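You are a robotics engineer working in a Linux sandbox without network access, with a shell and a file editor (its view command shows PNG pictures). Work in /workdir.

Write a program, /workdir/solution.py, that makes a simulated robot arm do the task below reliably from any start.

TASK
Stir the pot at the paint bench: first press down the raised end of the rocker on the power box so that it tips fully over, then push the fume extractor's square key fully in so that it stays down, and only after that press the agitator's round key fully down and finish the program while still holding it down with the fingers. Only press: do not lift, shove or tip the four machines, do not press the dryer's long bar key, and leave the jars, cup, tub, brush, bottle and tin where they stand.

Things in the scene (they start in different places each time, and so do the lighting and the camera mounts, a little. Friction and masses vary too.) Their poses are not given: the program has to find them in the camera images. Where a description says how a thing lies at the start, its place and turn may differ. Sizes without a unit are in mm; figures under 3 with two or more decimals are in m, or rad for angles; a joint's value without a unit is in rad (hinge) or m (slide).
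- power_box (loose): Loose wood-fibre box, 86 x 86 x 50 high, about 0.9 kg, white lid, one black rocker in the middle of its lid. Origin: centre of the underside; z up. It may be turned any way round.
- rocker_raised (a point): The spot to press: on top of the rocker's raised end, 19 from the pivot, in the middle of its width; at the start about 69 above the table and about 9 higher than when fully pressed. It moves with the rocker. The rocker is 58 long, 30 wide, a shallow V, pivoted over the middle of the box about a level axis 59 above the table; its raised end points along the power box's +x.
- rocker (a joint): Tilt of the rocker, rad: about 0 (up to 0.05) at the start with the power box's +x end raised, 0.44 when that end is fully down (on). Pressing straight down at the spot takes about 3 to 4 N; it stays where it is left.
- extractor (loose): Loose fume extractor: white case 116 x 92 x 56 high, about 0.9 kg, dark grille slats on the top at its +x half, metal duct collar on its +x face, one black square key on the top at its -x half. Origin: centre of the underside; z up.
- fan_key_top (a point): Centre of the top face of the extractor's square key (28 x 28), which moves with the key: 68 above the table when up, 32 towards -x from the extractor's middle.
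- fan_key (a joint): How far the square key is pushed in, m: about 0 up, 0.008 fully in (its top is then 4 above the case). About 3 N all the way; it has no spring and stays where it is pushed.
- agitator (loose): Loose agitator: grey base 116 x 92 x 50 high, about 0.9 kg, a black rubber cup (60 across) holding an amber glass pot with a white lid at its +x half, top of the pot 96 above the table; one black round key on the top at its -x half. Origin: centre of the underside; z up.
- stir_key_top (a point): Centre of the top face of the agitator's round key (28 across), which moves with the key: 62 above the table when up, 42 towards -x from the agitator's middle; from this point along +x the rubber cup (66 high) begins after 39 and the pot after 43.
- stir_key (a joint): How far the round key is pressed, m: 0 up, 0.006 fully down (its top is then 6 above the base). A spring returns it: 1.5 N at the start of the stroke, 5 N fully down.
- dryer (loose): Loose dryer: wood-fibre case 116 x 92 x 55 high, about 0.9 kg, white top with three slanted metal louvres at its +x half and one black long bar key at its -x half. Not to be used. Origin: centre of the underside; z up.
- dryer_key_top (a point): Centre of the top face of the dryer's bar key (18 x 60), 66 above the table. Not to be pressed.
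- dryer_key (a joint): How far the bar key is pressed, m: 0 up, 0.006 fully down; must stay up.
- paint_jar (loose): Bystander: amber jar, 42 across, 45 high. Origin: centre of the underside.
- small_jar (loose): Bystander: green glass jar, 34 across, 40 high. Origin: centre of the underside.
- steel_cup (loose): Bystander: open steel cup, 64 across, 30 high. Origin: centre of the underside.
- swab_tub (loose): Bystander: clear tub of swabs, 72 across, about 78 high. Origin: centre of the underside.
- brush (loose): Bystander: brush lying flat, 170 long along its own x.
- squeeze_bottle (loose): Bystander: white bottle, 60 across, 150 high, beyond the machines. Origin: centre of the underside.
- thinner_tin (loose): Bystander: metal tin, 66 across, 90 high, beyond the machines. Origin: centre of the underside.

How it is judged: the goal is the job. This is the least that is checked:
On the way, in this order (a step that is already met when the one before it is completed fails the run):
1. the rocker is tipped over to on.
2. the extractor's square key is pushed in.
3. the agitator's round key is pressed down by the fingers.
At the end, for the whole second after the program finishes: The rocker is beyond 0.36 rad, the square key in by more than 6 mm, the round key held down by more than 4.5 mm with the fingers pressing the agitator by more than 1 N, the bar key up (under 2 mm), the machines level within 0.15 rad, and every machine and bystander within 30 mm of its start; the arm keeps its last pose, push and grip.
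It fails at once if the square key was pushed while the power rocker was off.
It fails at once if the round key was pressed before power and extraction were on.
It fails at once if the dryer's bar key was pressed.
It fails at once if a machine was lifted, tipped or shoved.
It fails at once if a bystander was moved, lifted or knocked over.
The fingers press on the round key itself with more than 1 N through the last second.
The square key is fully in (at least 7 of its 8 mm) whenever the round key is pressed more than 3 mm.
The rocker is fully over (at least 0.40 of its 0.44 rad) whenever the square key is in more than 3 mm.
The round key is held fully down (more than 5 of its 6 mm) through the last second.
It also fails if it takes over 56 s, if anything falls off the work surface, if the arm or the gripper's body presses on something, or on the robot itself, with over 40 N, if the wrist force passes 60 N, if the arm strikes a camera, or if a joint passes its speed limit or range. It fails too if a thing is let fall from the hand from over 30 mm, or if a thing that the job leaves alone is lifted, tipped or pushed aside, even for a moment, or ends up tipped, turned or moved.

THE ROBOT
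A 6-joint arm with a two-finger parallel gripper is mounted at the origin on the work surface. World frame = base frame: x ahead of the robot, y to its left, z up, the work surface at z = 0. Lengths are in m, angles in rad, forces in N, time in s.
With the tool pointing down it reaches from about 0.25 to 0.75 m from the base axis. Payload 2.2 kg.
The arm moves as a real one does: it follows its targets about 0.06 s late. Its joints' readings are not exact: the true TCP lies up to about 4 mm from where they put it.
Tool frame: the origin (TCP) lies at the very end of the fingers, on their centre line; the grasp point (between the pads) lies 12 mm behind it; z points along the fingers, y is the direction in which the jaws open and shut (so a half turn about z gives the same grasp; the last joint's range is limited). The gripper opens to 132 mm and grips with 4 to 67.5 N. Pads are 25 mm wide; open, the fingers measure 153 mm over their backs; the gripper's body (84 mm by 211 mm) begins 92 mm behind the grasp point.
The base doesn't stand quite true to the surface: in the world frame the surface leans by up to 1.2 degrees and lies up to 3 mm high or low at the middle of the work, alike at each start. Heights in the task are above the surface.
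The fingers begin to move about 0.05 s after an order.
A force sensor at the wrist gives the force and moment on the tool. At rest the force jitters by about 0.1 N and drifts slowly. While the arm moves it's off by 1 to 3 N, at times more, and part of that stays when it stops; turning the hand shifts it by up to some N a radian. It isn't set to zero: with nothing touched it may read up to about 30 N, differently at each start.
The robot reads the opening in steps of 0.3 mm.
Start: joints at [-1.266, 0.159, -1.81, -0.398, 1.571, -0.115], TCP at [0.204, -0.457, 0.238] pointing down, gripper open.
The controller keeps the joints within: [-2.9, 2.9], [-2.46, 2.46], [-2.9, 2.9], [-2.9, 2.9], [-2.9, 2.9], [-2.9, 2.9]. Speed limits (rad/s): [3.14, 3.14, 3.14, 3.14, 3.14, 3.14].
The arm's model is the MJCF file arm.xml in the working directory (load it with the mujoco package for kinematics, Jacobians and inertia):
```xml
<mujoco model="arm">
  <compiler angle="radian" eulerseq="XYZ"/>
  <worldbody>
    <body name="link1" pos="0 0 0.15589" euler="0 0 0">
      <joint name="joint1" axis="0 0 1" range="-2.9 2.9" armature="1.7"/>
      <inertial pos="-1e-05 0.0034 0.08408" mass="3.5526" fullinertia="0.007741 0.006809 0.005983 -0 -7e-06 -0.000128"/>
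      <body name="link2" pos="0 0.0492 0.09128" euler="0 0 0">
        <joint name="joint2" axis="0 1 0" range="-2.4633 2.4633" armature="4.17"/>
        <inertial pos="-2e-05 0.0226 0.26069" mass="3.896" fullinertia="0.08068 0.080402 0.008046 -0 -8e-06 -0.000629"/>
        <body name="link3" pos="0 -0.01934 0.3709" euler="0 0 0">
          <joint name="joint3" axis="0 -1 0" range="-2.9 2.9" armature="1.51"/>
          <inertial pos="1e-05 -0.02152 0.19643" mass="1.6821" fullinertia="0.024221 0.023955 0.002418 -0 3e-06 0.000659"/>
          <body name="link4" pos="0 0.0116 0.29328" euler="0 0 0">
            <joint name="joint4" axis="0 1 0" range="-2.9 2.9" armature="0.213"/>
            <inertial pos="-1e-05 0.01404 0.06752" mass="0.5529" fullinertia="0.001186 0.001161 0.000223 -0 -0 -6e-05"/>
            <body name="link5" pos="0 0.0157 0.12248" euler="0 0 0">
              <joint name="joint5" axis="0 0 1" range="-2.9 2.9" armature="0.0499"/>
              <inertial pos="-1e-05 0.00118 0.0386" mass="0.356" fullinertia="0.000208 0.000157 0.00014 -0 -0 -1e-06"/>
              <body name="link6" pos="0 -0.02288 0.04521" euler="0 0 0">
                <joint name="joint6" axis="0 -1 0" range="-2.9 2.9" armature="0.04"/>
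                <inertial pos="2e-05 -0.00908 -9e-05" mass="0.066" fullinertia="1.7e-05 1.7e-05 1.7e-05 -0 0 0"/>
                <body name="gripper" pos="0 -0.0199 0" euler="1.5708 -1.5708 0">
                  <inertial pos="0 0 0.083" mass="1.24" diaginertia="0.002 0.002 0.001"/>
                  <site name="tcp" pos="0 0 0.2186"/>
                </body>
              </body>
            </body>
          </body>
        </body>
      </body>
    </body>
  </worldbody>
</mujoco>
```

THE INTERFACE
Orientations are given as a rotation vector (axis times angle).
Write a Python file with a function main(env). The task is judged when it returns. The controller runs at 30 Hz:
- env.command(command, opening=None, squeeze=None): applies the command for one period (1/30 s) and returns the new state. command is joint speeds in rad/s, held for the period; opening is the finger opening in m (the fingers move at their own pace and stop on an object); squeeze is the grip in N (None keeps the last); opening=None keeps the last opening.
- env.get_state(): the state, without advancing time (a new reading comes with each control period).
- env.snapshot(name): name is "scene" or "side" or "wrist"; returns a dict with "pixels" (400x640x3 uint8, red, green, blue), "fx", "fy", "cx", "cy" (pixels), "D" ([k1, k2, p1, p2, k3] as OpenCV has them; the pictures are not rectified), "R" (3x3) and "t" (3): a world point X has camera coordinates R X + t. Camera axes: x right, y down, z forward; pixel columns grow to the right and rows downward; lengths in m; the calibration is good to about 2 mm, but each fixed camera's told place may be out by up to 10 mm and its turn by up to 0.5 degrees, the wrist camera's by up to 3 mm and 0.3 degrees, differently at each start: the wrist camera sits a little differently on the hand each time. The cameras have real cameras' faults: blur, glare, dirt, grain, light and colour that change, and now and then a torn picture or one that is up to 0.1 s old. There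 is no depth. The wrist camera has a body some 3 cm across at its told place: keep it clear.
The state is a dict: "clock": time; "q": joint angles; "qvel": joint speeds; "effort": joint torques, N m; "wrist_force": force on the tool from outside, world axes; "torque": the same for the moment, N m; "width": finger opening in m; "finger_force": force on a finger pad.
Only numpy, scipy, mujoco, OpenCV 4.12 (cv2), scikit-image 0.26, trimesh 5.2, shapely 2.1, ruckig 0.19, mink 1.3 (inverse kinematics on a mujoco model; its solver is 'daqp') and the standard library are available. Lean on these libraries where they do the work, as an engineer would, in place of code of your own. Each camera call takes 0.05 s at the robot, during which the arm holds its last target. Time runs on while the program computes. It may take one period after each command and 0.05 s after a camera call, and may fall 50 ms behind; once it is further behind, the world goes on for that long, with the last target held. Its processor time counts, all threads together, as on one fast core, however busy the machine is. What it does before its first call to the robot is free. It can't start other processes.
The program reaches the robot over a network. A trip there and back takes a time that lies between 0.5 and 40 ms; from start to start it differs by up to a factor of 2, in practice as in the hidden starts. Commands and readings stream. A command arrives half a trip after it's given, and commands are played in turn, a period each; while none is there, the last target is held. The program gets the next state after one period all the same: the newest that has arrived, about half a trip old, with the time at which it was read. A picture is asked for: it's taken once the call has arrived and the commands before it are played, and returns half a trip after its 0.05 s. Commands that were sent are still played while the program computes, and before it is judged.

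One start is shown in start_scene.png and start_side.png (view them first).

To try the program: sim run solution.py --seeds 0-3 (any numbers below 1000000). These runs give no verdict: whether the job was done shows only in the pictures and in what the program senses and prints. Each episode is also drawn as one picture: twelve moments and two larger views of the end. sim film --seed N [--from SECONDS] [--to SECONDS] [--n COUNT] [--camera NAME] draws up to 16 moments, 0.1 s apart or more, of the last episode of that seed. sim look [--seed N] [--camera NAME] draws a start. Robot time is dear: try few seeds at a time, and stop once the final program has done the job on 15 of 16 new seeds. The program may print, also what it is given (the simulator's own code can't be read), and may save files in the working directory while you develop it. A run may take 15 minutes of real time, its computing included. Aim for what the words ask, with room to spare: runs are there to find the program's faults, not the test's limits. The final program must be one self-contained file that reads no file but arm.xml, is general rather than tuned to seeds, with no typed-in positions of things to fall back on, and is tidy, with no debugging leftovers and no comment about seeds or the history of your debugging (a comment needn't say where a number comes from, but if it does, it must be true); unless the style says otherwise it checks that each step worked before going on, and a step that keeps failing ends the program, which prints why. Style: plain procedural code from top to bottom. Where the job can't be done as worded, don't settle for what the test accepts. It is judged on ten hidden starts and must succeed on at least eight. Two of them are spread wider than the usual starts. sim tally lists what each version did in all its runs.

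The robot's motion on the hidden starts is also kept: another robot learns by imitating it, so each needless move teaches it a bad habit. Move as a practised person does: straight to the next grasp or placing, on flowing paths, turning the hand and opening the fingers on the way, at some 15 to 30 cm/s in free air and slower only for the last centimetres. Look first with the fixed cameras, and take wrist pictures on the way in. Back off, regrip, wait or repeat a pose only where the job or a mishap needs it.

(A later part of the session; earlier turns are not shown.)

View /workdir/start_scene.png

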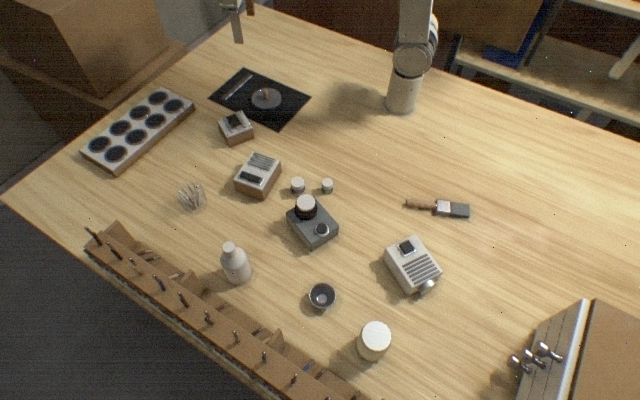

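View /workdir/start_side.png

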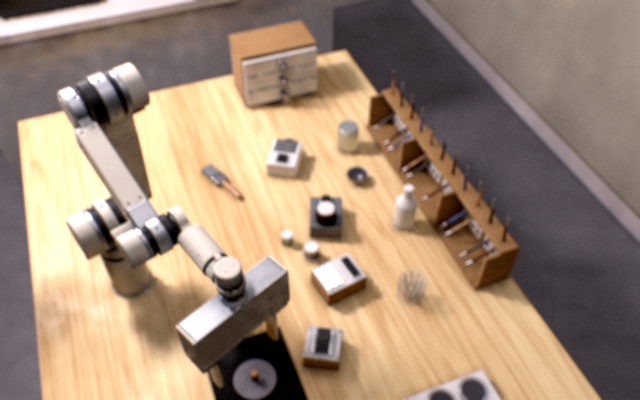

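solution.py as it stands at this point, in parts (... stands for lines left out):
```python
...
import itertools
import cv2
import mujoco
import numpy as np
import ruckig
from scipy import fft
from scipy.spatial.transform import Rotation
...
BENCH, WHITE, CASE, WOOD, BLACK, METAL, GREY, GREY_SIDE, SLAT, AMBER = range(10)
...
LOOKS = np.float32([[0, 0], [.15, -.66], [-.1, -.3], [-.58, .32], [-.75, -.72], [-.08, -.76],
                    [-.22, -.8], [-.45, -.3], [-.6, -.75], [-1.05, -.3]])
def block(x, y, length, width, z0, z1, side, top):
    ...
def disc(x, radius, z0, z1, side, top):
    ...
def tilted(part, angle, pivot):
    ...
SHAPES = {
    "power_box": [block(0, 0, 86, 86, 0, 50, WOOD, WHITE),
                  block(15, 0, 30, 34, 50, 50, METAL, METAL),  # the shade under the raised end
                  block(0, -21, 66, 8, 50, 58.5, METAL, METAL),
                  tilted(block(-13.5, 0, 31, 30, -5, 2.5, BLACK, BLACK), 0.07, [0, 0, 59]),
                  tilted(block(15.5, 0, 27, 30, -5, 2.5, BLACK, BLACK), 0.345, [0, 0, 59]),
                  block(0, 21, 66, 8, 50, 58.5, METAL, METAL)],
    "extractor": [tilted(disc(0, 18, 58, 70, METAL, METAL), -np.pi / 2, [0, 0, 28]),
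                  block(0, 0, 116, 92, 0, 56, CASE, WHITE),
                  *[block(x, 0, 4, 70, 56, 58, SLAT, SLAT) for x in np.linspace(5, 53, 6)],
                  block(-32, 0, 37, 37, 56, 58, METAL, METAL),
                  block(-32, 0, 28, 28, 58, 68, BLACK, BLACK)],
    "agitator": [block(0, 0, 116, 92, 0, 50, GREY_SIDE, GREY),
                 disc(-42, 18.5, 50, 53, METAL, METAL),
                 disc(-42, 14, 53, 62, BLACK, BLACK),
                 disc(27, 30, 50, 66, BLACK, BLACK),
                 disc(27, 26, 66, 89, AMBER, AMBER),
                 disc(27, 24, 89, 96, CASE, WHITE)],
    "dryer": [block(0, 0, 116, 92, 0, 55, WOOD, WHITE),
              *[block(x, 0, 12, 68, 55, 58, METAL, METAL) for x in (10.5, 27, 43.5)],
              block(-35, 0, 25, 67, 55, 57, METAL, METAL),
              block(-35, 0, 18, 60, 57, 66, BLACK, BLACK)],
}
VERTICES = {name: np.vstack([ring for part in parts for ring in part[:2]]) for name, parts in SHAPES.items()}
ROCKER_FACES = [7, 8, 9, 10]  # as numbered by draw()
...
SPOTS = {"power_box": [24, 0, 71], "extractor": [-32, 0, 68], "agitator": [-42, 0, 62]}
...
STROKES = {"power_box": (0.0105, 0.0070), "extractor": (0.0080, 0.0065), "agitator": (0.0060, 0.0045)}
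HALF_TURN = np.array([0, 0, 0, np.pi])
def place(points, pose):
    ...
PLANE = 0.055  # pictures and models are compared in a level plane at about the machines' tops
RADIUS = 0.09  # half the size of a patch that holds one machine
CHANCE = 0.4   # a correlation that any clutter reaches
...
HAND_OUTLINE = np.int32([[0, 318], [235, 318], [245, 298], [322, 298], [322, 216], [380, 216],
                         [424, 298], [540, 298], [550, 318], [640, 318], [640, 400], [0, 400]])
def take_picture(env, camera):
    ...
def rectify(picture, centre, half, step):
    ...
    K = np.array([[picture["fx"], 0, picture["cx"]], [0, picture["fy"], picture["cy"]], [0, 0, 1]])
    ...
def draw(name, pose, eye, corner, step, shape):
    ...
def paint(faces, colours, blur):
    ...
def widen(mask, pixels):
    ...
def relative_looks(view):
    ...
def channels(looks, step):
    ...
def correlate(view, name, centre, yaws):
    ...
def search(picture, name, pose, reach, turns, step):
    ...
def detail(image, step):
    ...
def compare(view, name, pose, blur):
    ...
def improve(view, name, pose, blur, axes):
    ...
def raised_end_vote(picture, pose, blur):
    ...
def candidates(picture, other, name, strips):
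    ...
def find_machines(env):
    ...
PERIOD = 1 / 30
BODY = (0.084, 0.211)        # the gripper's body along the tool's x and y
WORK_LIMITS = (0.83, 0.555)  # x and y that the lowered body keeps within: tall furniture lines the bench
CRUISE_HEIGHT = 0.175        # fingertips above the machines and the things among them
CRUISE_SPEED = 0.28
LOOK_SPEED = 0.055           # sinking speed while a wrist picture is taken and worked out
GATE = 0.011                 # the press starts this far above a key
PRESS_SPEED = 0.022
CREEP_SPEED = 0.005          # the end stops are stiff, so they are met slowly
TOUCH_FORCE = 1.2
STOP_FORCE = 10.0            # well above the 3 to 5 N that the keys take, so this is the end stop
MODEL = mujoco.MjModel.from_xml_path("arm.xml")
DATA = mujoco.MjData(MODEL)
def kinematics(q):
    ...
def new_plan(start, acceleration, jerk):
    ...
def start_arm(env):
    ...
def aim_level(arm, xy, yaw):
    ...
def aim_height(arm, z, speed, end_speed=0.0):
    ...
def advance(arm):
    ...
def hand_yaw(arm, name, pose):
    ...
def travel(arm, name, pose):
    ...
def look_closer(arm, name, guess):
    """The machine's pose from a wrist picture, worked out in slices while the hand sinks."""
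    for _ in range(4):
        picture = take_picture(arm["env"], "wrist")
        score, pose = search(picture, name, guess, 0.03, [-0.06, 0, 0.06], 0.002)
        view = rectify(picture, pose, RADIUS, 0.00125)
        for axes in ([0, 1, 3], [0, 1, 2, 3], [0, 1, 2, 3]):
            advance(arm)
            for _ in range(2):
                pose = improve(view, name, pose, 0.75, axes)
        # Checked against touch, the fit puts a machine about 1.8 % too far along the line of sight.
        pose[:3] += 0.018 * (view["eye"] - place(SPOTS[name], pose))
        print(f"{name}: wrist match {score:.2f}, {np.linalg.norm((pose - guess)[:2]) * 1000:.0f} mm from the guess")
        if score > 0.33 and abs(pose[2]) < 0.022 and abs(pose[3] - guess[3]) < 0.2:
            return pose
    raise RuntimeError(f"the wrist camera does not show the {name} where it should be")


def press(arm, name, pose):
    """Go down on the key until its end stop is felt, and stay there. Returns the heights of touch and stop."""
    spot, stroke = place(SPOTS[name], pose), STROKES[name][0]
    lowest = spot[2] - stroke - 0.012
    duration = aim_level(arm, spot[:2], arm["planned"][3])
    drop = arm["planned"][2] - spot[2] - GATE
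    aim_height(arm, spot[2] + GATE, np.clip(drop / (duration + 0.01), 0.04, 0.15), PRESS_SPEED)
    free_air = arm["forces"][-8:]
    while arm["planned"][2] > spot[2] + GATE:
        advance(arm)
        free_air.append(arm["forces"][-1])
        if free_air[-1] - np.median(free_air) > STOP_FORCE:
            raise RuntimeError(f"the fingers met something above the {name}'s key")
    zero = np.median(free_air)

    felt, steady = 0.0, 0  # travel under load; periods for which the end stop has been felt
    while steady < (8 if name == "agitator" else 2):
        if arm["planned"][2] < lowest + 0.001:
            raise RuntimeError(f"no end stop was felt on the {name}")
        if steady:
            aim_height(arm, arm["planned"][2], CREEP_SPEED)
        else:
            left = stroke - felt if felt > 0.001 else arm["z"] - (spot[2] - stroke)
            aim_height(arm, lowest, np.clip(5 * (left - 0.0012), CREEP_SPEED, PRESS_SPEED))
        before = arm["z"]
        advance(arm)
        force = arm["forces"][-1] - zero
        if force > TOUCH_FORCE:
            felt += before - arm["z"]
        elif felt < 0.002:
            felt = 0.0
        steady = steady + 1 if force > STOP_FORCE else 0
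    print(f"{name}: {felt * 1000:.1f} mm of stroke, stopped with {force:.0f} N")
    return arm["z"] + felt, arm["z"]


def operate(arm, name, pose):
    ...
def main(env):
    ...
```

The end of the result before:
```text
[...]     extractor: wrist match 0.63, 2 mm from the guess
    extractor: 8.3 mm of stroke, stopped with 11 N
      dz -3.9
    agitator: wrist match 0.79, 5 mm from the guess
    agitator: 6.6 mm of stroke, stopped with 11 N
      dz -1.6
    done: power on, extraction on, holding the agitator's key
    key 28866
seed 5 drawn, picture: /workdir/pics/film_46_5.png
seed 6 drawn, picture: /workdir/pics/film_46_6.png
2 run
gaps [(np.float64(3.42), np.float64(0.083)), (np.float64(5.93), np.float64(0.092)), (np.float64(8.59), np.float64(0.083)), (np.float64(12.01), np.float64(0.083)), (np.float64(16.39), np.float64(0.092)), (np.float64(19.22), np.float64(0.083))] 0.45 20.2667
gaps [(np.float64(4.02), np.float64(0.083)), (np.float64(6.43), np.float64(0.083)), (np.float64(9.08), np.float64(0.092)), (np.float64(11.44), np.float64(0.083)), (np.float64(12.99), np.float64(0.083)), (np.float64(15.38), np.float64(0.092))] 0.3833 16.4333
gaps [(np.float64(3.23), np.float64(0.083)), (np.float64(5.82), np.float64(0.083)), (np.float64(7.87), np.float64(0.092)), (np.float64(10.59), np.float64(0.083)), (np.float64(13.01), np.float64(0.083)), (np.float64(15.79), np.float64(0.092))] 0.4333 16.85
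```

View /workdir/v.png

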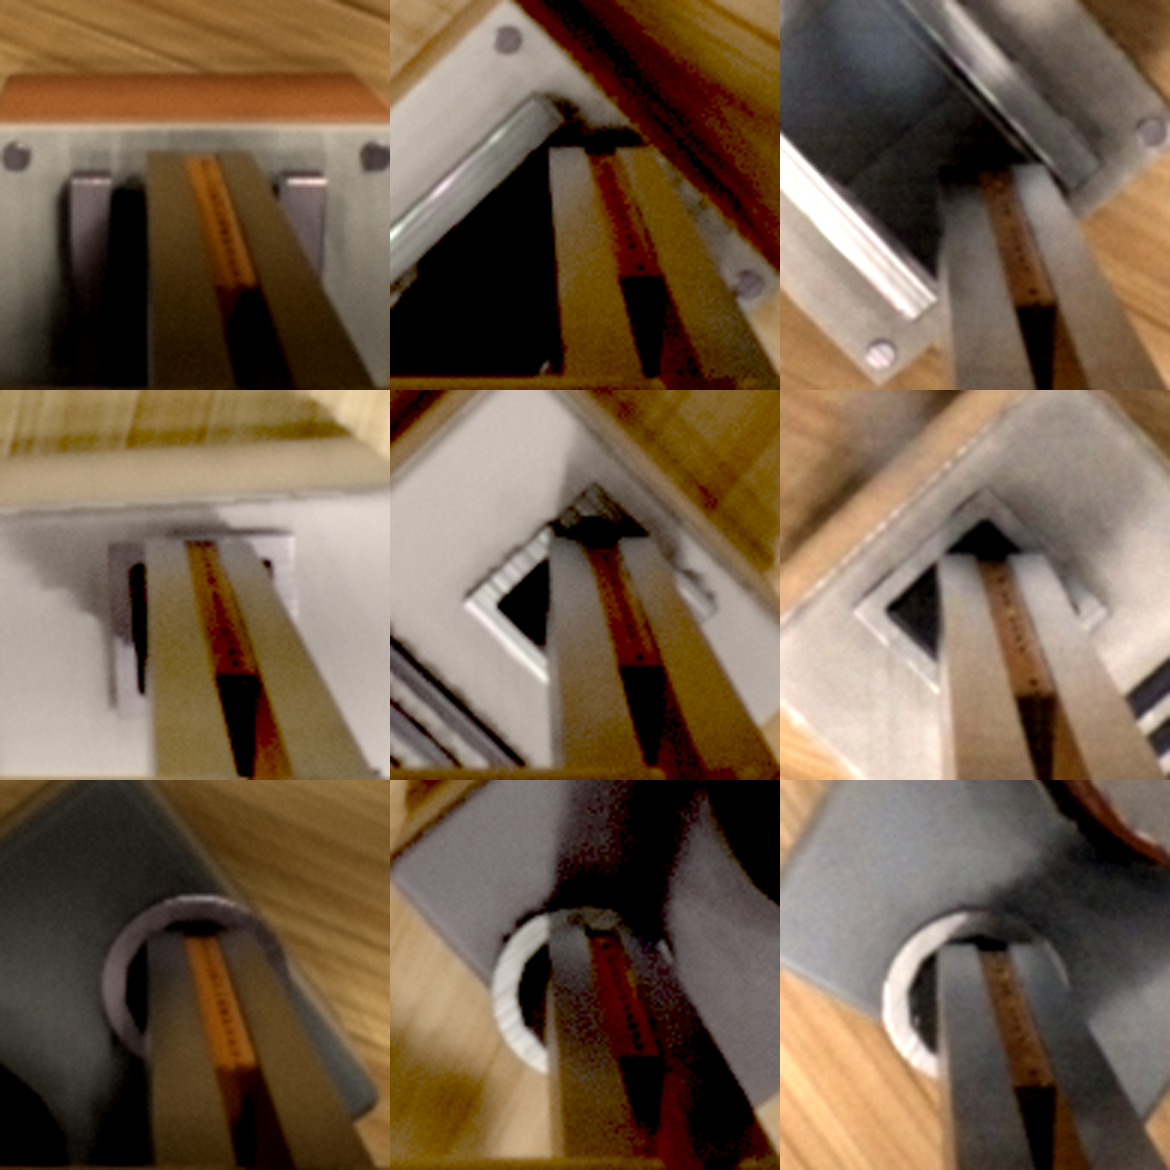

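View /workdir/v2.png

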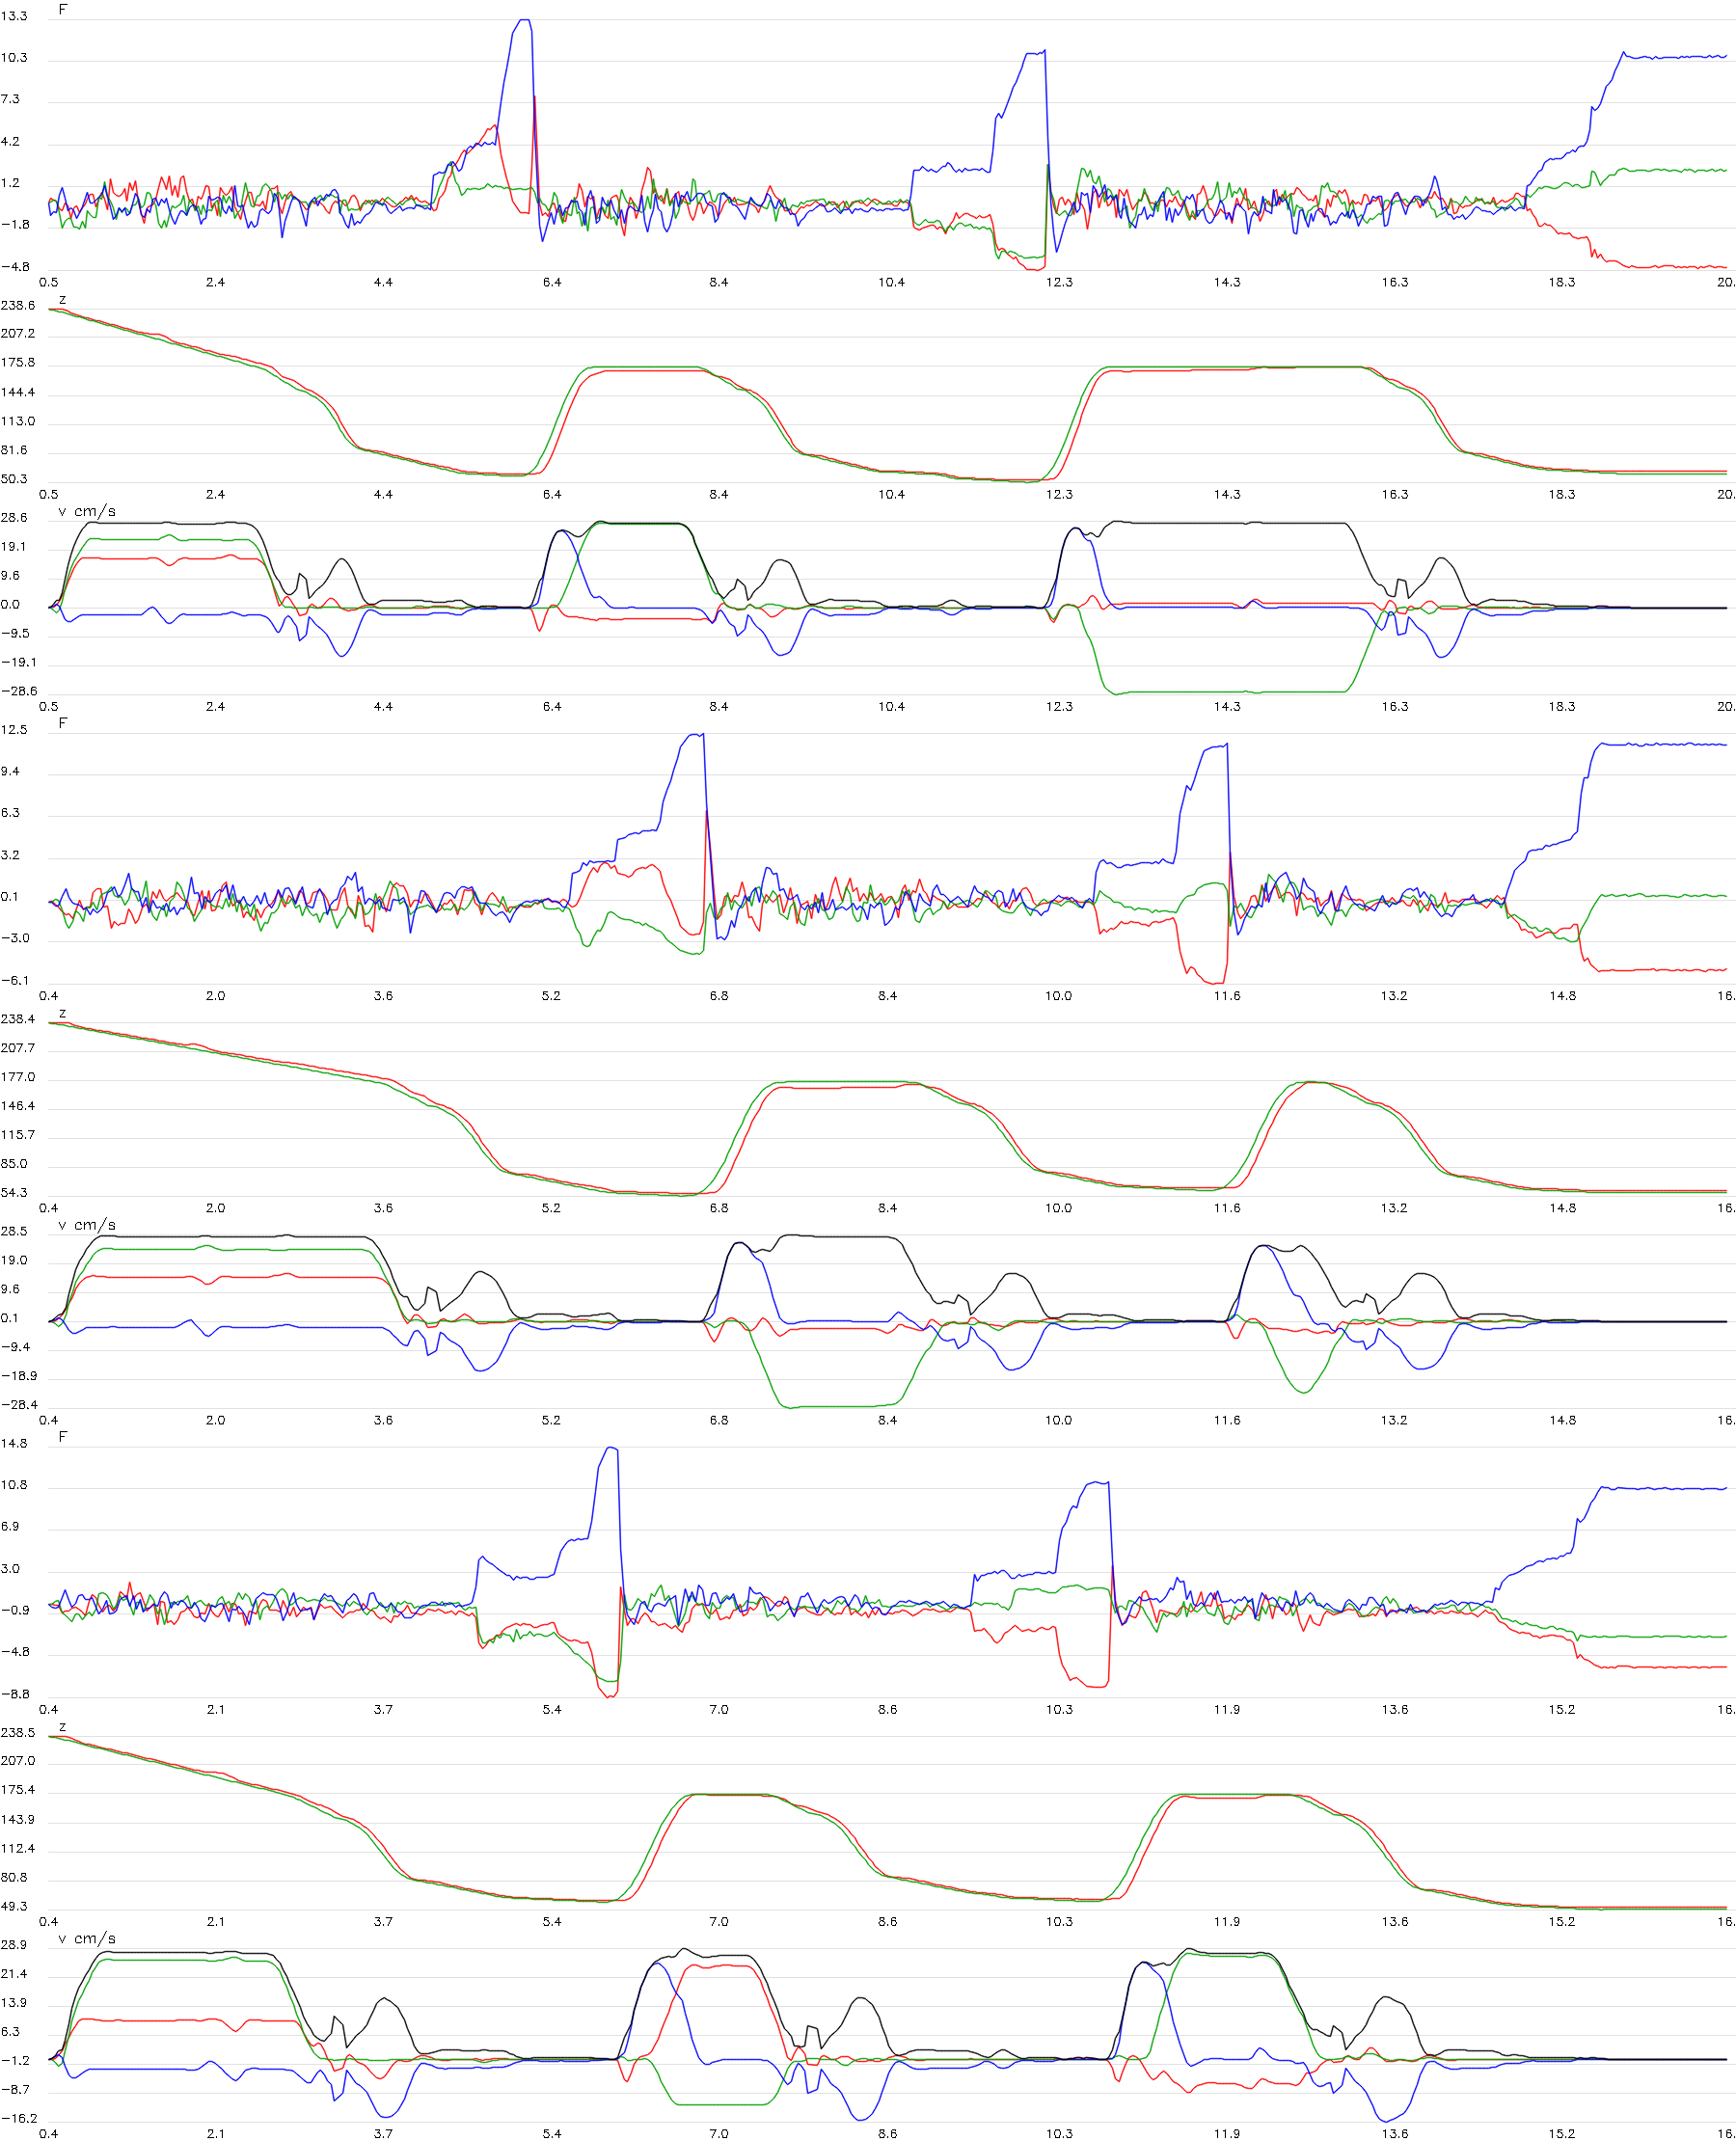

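```bash
cd /workdir; sed -i 's/stroke - 0.012/stroke - 0.018/; s/about 1.8 %/about 1.4 %/; s/+= 0.018 \* (view/+= 0.014 * (view/' solution.py; sim run solution.py --seeds 300-307 | sed 's/(forces.*limit)//'
```

```text
seed 300: ran (16.85 s, 0.35 s of it while the program computed)
  peaks : {'wrist_N': 15.6, 'joint_speed': 0.23}
  printed:
    seen: power_box 0.81, extractor 0.67, agitator 0.74, dryer 0.77
    the rocker's raised end is told by a margin of 1.89
    power_box: wrist match 0.77, 7 mm from the guess
    power_box: 11.0 mm of stroke, stopped with 13 N
    extractor: wrist match 0.76, 3 mm from the guess
    extractor: 7.9 mm of stroke, stopped with 11 N
    agitator: wrist match 0.72, 9 mm from the guess
    agitator: 6.2 mm of stroke, stopped with 11 N
    done: power on, extraction on, holding the agitator's key
seed 301: ran (15.39 s, 0.46 s of it while the program computed)
  peaks : {'wrist_N': 14.75, 'joint_speed': 0.22}
  printed:
    seen: power_box 0.78, extractor 0.61, agitator 0.78, dryer 0.78
    the rocker's raised end is told by a margin of 1.45
    power_box: wrist match 0.62, 6 mm from the guess
    power_box: 10.7 mm of stroke, stopped with 11 N
    extractor: wrist match 0.74, 3 mm from the guess
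    extractor: 8.4 mm of stroke, stopped with 13 N
    agitator: wrist match 0.70, 9 mm from the guess
    agitator: 6.4 mm of stroke, stopped with 11 N
    done: power on, extraction on, holding the agitator's key
seed 302: ran (16.89 s, 0.9 s of it while the program computed)
  peaks : {'wrist_N': 16.71, 'joint_speed': 0.29}
  printed:
    seen: power_box 0.78, extractor 0.51, agitator 0.71, dryer 0.75
    seen: power_box 0.78, extractor 0.52, agitator 0.73, dryer 0.75
    seen: power_box 0.78, extractor 0.51, agitator 0.71, dryer 0.75
    the rocker's raised end is told by a margin of 0.84
    power_box: wrist match 0.66, 6 mm from the guess
    power_box: 10.4 mm of stroke, stopped with 13 N
    extractor: wrist match 0.66, 2 mm from the guess
    extractor: 7.8 mm of stroke, stopped with 11 N
    agitator: wrist match 0.44, 2 mm from the guess
    agitator: 6.1 mm of stroke, stopped with 12 N
    done: power on, extraction on, holding the agitator's key
seed 303: ran (15.17 s, 0.17 s of it while the program computed)
  peaks : {'wrist_N': 16.07, 'joint_speed': 0.29}
  printed:
    seen: power_box 0.79, extractor 0.63, agitator 0.80, dryer 0.79
    the rocker's raised end is told by a margin of 1.36
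    power_box: wrist match 0.77, 6 mm from the guess
    power_box: 11.1 mm of stroke, stopped with 12 N
    extractor: wrist match 0.67, 3 mm from the guess
    extractor: 8.3 mm of stroke, stopped with 12 N
    agitator: wrist match 0.68, 2 mm from the guess
    agitator: 6.0 mm of stroke, stopped with 13 N
    done: power on, extraction on, holding the agitator's key
seed 304: ran (16.17 s, 0.33 s of it while the program computed)
  peaks : {'wrist_N': 15.98, 'joint_speed': 0.26}
  printed:
    seen: power_box 0.71, extractor 0.60, agitator 0.76, dryer 0.67
    the rocker's raised end is told by a margin of 0.69
    power_box: wrist match 0.66, 15 mm from the guess
    power_box: 11.1 mm of stroke, stopped with 13 N
    extractor: wrist match 0.58, 5 mm from the guess
    extractor: 8.8 mm of stroke, stopped with 13 N
    agitator: wrist match 0.55, 3 mm from the guess
    agitator: 6.3 mm of stroke, stopped with 11 N
    done: power on, extraction on, holding the agitator's key
seed 305: ran (17.27 s, 0.36 s of it while the program computed)
  peaks : {'wrist_N': 14.51, 'joint_speed': 0.32}
  printed:
    seen: power_box 0.70, extractor 0.69, agitator 0.74, dryer 0.76
    the rocker's raised end is told by a margin of 1.06
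    power_box: wrist match 0.79, 11 mm from the guess
    power_box: 10.5 mm of stroke, stopped with 11 N
    extractor: wrist match 0.70, 2 mm from the guess
    extractor: 8.6 mm of stroke, stopped with 11 N
    agitator: wrist match 0.71, 3 mm from the guess
    agitator: 6.5 mm of stroke, stopped with 12 N
    done: power on, extraction on, holding the agitator's key
seed 306: ran (16.65 s, 0.38 s of it while the program computed)
  peaks : {'wrist_N': 19.03, 'joint_speed': 0.33}
  printed:
    seen: power_box 0.82, extractor 0.62, agitator 0.71, dryer 0.75
    the rocker's raised end is told by a margin of 1.49
    power_box: wrist match 0.72, 5 mm from the guess
    power_box: 9.6 mm of stroke, stopped with 11 N
    extractor: wrist match 0.65, 4 mm from the guess
    extractor: 8.2 mm of stroke, stopped with 15 N
    agitator: wrist match 0.50, 6 mm from the guess
    agitator: 6.2 mm of stroke, stopped with 11 N
    done: power on, extraction on, holding the agitator's key
seed 307: ran (17.31 s, 0.34 s of it while the program computed)
  peaks : {'wrist_N': 16.27, 'joint_speed': 0.23}
  printed:
    seen: power_box 0.78, extractor 0.65, agitator 0.74, dryer 0.78
    the rocker's raised end is told by a margin of 1.63
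    power_box: wrist match 0.71, 6 mm from the guess
    power_box: 11.4 mm of stroke, stopped with 12 N
    extractor: wrist match 0.66, 10 mm from the guess
    extractor: 8.3 mm of stroke, stopped with 12 N
    agitator: wrist match 0.67, 10 mm from the guess
    agitator: 6.4 mm of stroke, stopped with 13 N
    done: power on, extraction on, holding the agitator's key
seed 300 drawn, picture: /workdir/pics/film_54_300.png
seed 301 drawn, picture: /workdir/pics/film_54_301.png
seed 302 drawn, picture: /workdir/pics/film_54_302.png
seed 303 drawn, picture: /workdir/pics/film_54_303.png
seed 304 drawn, picture: /workdir/pics/film_54_304.png
seed 305 drawn, picture: /workdir/pics/film_54_305.png
seed 306 drawn, picture: /workdir/pics/film_54_306.png
seed 307 drawn, picture: /workdir/pics/film_54_307.png
8 run
```

```bash
cd /workdir; sim run solution.py --seeds 308-315 | sed 's/(forces.*limit)//' | grep -v drawn; sim tally; python -c "
import cv2,numpy as np,glob,os
f=[max(glob.glob(f'pics/film_*_{s}.png'),key=os.path.getmtime) for s in range(300,316)]
a=[cv2.resize(cv2.imread(x)[675:],None,fx=.55,fy=.55,interpolation=cv2.INTER_AREA) for x in f];a+=[a[0]*0]*2
cv2.imwrite('v.png',np.vstack([np.hstack(a[i:i+3]) for i in range(0,18,3)]))"
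```

View /workdir/v.png

```text
seed 308: ran (18.16 s, 0.15 s of it while the program computed)
  peaks : {'wrist_N': 15.06, 'joint_speed': 0.21}
  printed:
    seen: power_box 0.77, extractor 0.61, agitator 0.77, dryer 0.72
    the rocker's raised end is told by a margin of 1.16
    power_box: wrist match 0.75, 5 mm from the guess
    power_box: 11.6 mm of stroke, stopped with 12 N
    extractor: wrist match 0.71, 19 mm from the guess
    extractor: 8.4 mm of stroke, stopped with 11 N
    agitator: wrist match 0.60, 15 mm from the guess
    agitator: 5.7 mm of stroke, stopped with 11 N
    done: power on, extraction on, holding the agitator's key
seed 309: ran (16.41 s, 0.24 s of it while the program computed)
  peaks : {'wrist_N': 14.44, 'joint_speed': 0.26}
  printed:
    seen: power_box 0.75, extractor 0.70, agitator 0.77, dryer 0.79
    the rocker's raised end is told by a margin of 1.26
    power_box: wrist match 0.75, 9 mm from the guess
    power_box: 10.1 mm of stroke, stopped with 12 N
    extractor: wrist match 0.73, 3 mm from the guess
    extractor: 8.0 mm of stroke, stopped with 11 N
    agitator: wrist match 0.45, 6 mm from the guess
    agitator: 6.3 mm of stroke, stopped with 11 N
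    done: power on, extraction on, holding the agitator's key
seed 310: ran (17.14 s, 0.24 s of it while the program computed)
  peaks : {'wrist_N': 17.58, 'joint_speed': 0.28}
  printed:
    seen: power_box 0.81, extractor 0.69, agitator 0.76, dryer 0.79
    the rocker's raised end is told by a margin of 1.29
    power_box: wrist match 0.62, 12 mm from the guess
    power_box: 11.2 mm of stroke, stopped with 11 N
    extractor: wrist match 0.60, 4 mm from the guess
    extractor: 7.6 mm of stroke, stopped with 11 N
    agitator: wrist match 0.52, 3 mm from the guess
    agitator: 6.8 mm of stroke, stopped with 15 N
    done: power on, extraction on, holding the agitator's key
seed 311: ran (14.15 s, 0.34 s of it while the program computed)
  peaks : {'wrist_N': 17.23, 'joint_speed': 0.37}
  printed:
    seen: power_box 0.81, extractor 0.70, agitator 0.77, dryer 0.77
    the rocker's raised end is told by a margin of 1.75
    power_box: wrist match 0.74, 4 mm from the guess
    power_box: 11.1 mm of stroke, stopped with 12 N
    extractor: wrist match 0.75, 2 mm from the guess
    extractor: 8.1 mm of stroke, stopped with 12 N
    agitator: wrist match 0.74, 3 mm from the guess
    agitator: 6.3 mm of stroke, stopped with 12 N
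    done: power on, extraction on, holding the agitator's key
seed 312: ran (16.76 s, 0.56 s of it while the program computed)
  peaks : {'wrist_N': 14.22, 'joint_speed': 0.29}
  printed:
    seen: power_box 0.75, extractor 0.69, agitator 0.77, dryer 0.75
    the rocker's raised end is told by a margin of 1.15
    power_box: wrist match 0.55, 4 mm from the guess
    power_box: 10.2 mm of stroke, stopped with 12 N
    extractor: wrist match 0.69, 5 mm from the guess
    extractor: 8.2 mm of stroke, stopped with 10 N
    agitator: wrist match 0.68, 4 mm from the guess
    agitator: 6.0 mm of stroke, stopped with 11 N
    done: power on, extraction on, holding the agitator's key
seed 313: ran (18.57 s, 0.16 s of it while the program computed)
  peaks : {'wrist_N': 14.61, 'joint_speed': 0.27}
  printed:
    seen: power_box 0.81, extractor 0.69, agitator 0.77, dryer 0.76
    the rocker's raised end is told by a margin of 1.24
    power_box: wrist match 0.80, 14 mm from the guess
    power_box: 11.5 mm of stroke, stopped with 12 N
    extractor: wrist match 0.65, 6 mm from the guess
    extractor: 8.5 mm of stroke, stopped with 11 N
    agitator: wrist match 0.76, 3 mm from the guess
    agitator: 6.5 mm of stroke, stopped with 11 N
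    done: power on, extraction on, holding the agitator's key
seed 314: ran (19.5 s, 0.73 s of it while the program computed)
  peaks : {'wrist_N': 14.17, 'joint_speed': 0.26}
  printed:
    seen: power_box 0.74, extractor 0.56, agitator 0.74, dryer 0.77
    the rocker's raised end is told by a margin of 1.34
    power_box: wrist match 0.72, 2 mm from the guess
    power_box: 11.0 mm of stroke, stopped with 12 N
    extractor: wrist match 0.57, 10 mm from the guess
    extractor: 8.1 mm of stroke, stopped with 11 N
    agitator: wrist match 0.59, 7 mm from the guess
    agitator: 6.1 mm of stroke, stopped with 12 N
    done: power on, extraction on, holding the agitator's key
seed 315: ran (16.52 s, 0.2 s of it while the program computed)
  peaks : {'wrist_N': 18.15, 'joint_speed': 0.28}
  printed:
    seen: power_box 0.81, extractor 0.62, agitator 0.73, dryer 0.75
    the rocker's raised end is told by a margin of 1.61
    power_box: wrist match 0.63, 13 mm from the guess
    power_box: 10.1 mm of stroke, stopped with 12 N
    extractor: wrist match 0.72, 4 mm from the guess
    extractor: 8.2 mm of stroke, stopped with 11 N
    agitator: wrist match 0.78, 4 mm from the guess
    agitator: 6.5 mm of stroke, stopped with 15 N
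    done: power on, extraction on, holding the agitator's key
8 run
versions 1-2: 4 runs
version 3, cap.py: 12 runs, on seeds 2-13; peak wrist force 0 N, highest fall 0 mm, largest shift of a thing to be left alone 0 mm
version 4, dev.py: 2 runs, on seeds 4-5; peak wrist force 51 N, highest fall 0 mm, largest shift of a thing to be left alone 2 mm
version 5, dev.py: 2 runs, on seeds 4-5; peak wrist force 14 N, highest fall 0 mm, largest shift of a thing to be left alone 1 mm
version 6, dev.py: 3 runs, on seeds 0-2; peak wrist force 18 N, highest fall 0 mm, largest shift of a thing to be left alone 1 mm
version 7, dev.py: 5 runs, on seeds 5-9; peak wrist force 19 N, highest fall 0 mm, largest shift of a thing to be left alone 1 mm
version 8, dev.py: 2 runs, on seeds 10-11; peak wrist force 30 N, highest fall 0 mm, largest shift of a thing to be left alone 1 mm
version 9, solution.py: 4 runs, on seeds 100-103; peak wrist force 16 N, highest fall 0 mm, largest shift of a thing to be left alone 1 mm
version 10, solution.py: 8 runs, on seeds 200-207; peak wrist force 23 N, highest fall 0 mm, largest shift of a thing to be left alone 1 mm
version 11, dev.py: 1 runs, on seeds 205; peak wrist force 23 N, highest fall 0 mm, largest shift of a thing to be left alone 0 mm
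version 12, dev.py: 1 runs, on seeds 205; peak wrist force 14 N, highest fall 0 mm, largest shift of a thing to be left alone 1 mm
version 13, dev.py: 2 runs, on seeds 5-6; peak wrist force 18 N, highest fall 0 mm, largest shift of a thing to be left alone 1 mm
version 14, solution.py as it stands: 16 runs, on seeds 300-315; peak wrist force 19 N, highest fall 0 mm, largest shift of a thing to be left alone 2 mm
```

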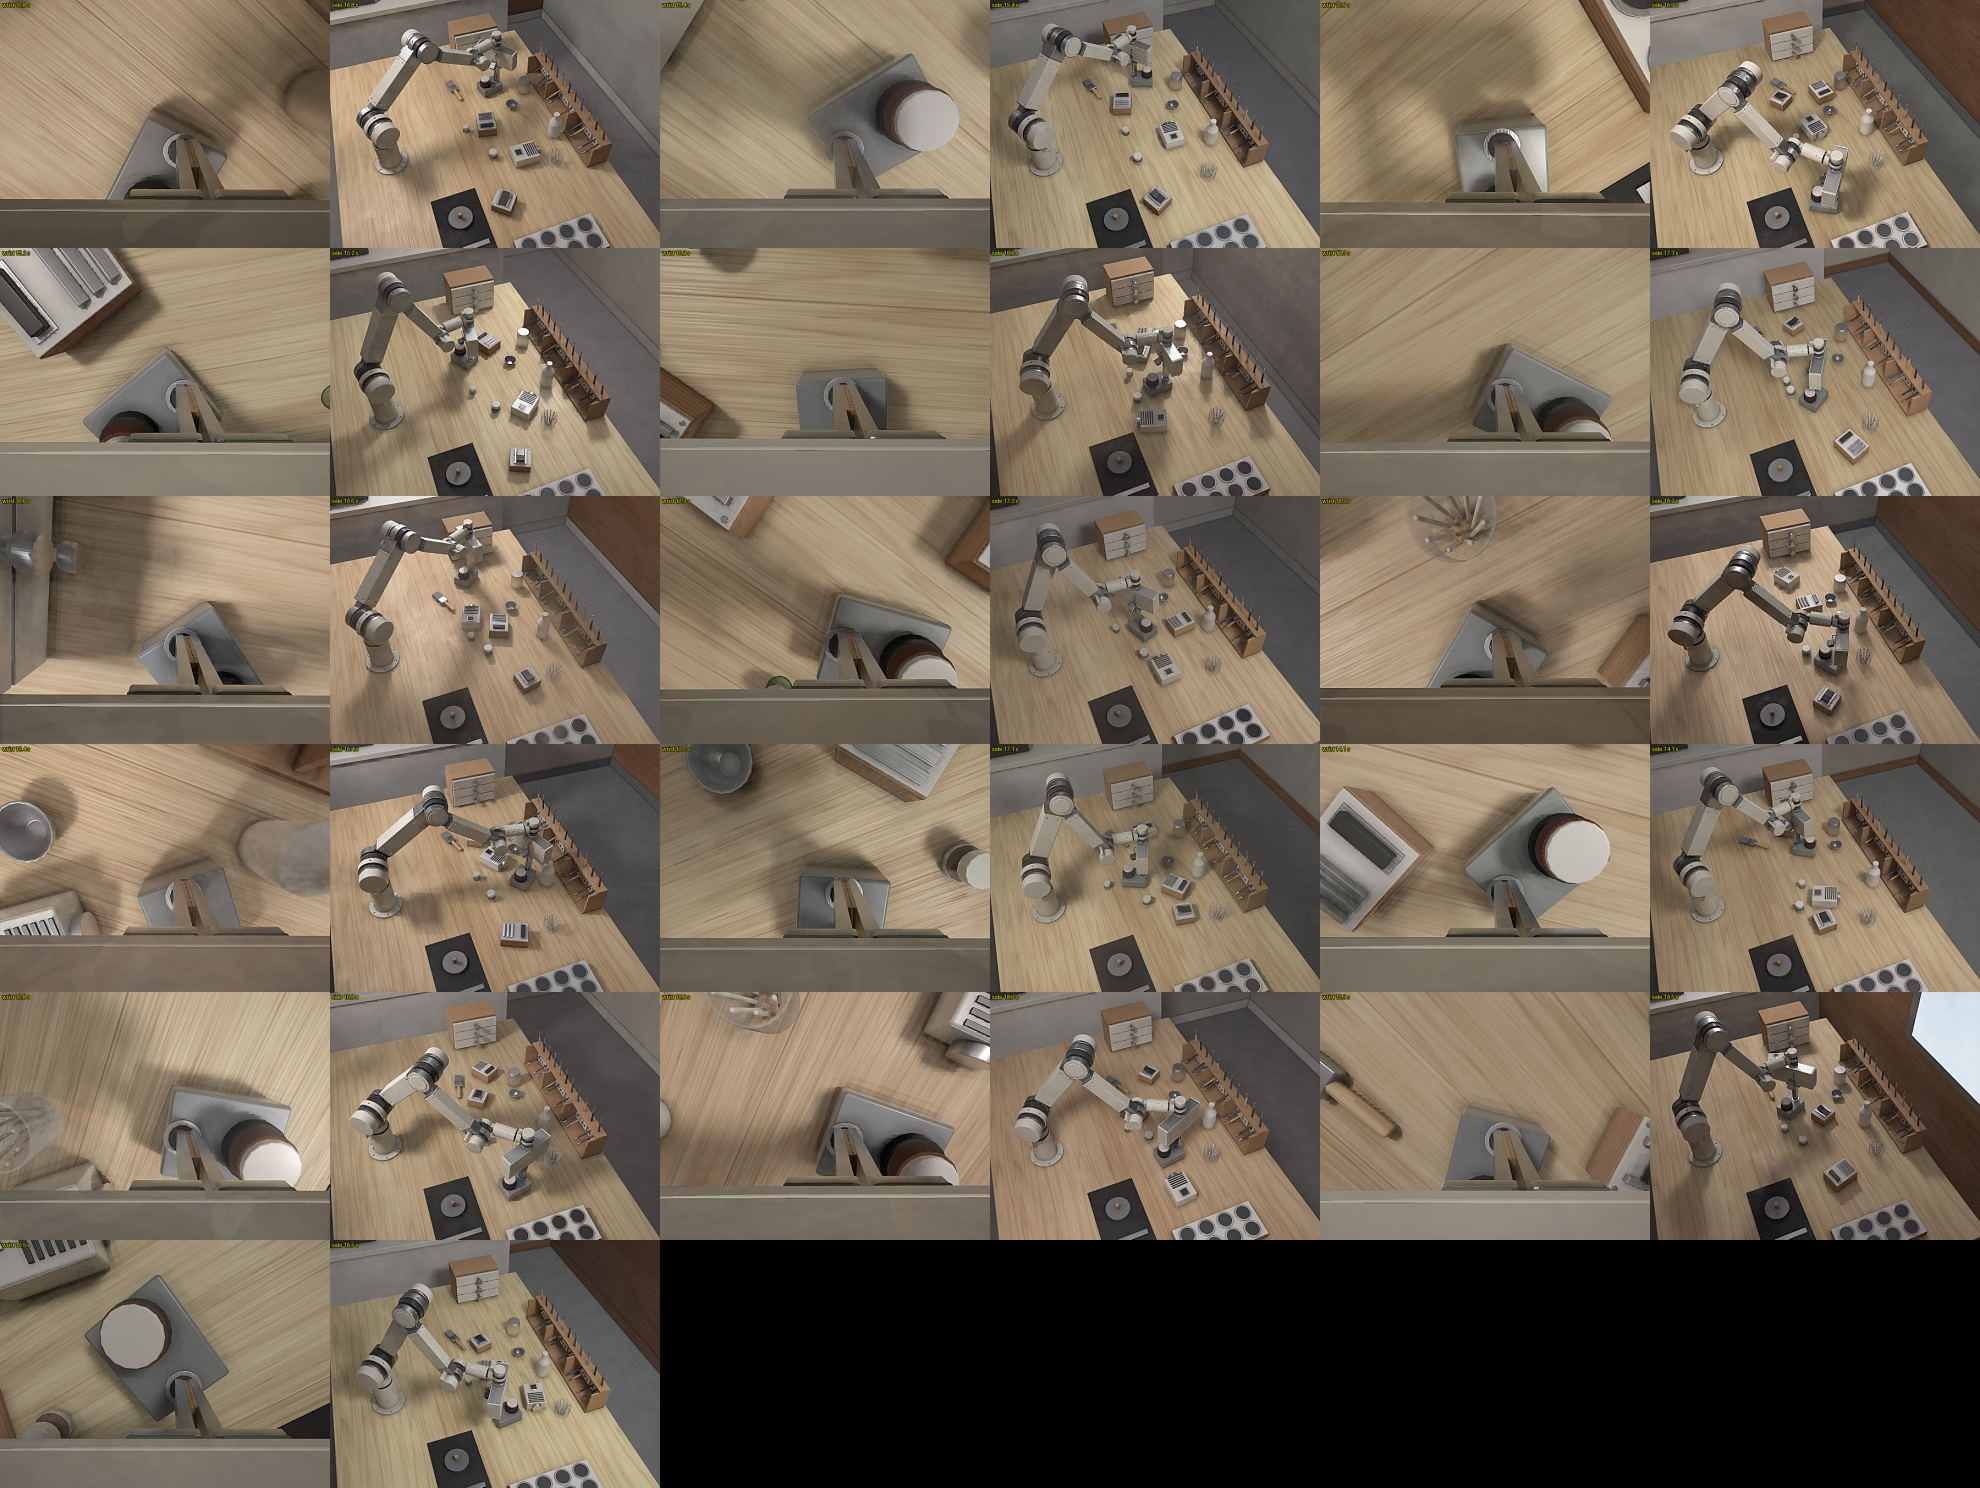

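```bash
cd /workdir; mkdir -p /tmp/scratch; mv data cap.py cal.py dev.py off.py ov.py pl.py plot.py pv.py rk.py survey.py t*.py vis.py *.txt v*.png /tmp/scratch/; rm -rf __pycache__; ls; grep -n -i -E "seed|debug|pickle|open\(" solution.py; sim tally | tail -1
```

```text
arm.xml
pics
solution.py
start_scene.png
start_side.png
version 14, solution.py as it stands: 16 runs, on seeds 300-315; peak wrist force 19 N, highest fall 0 mm, largest shift of a thing to be left alone 2 mm
```

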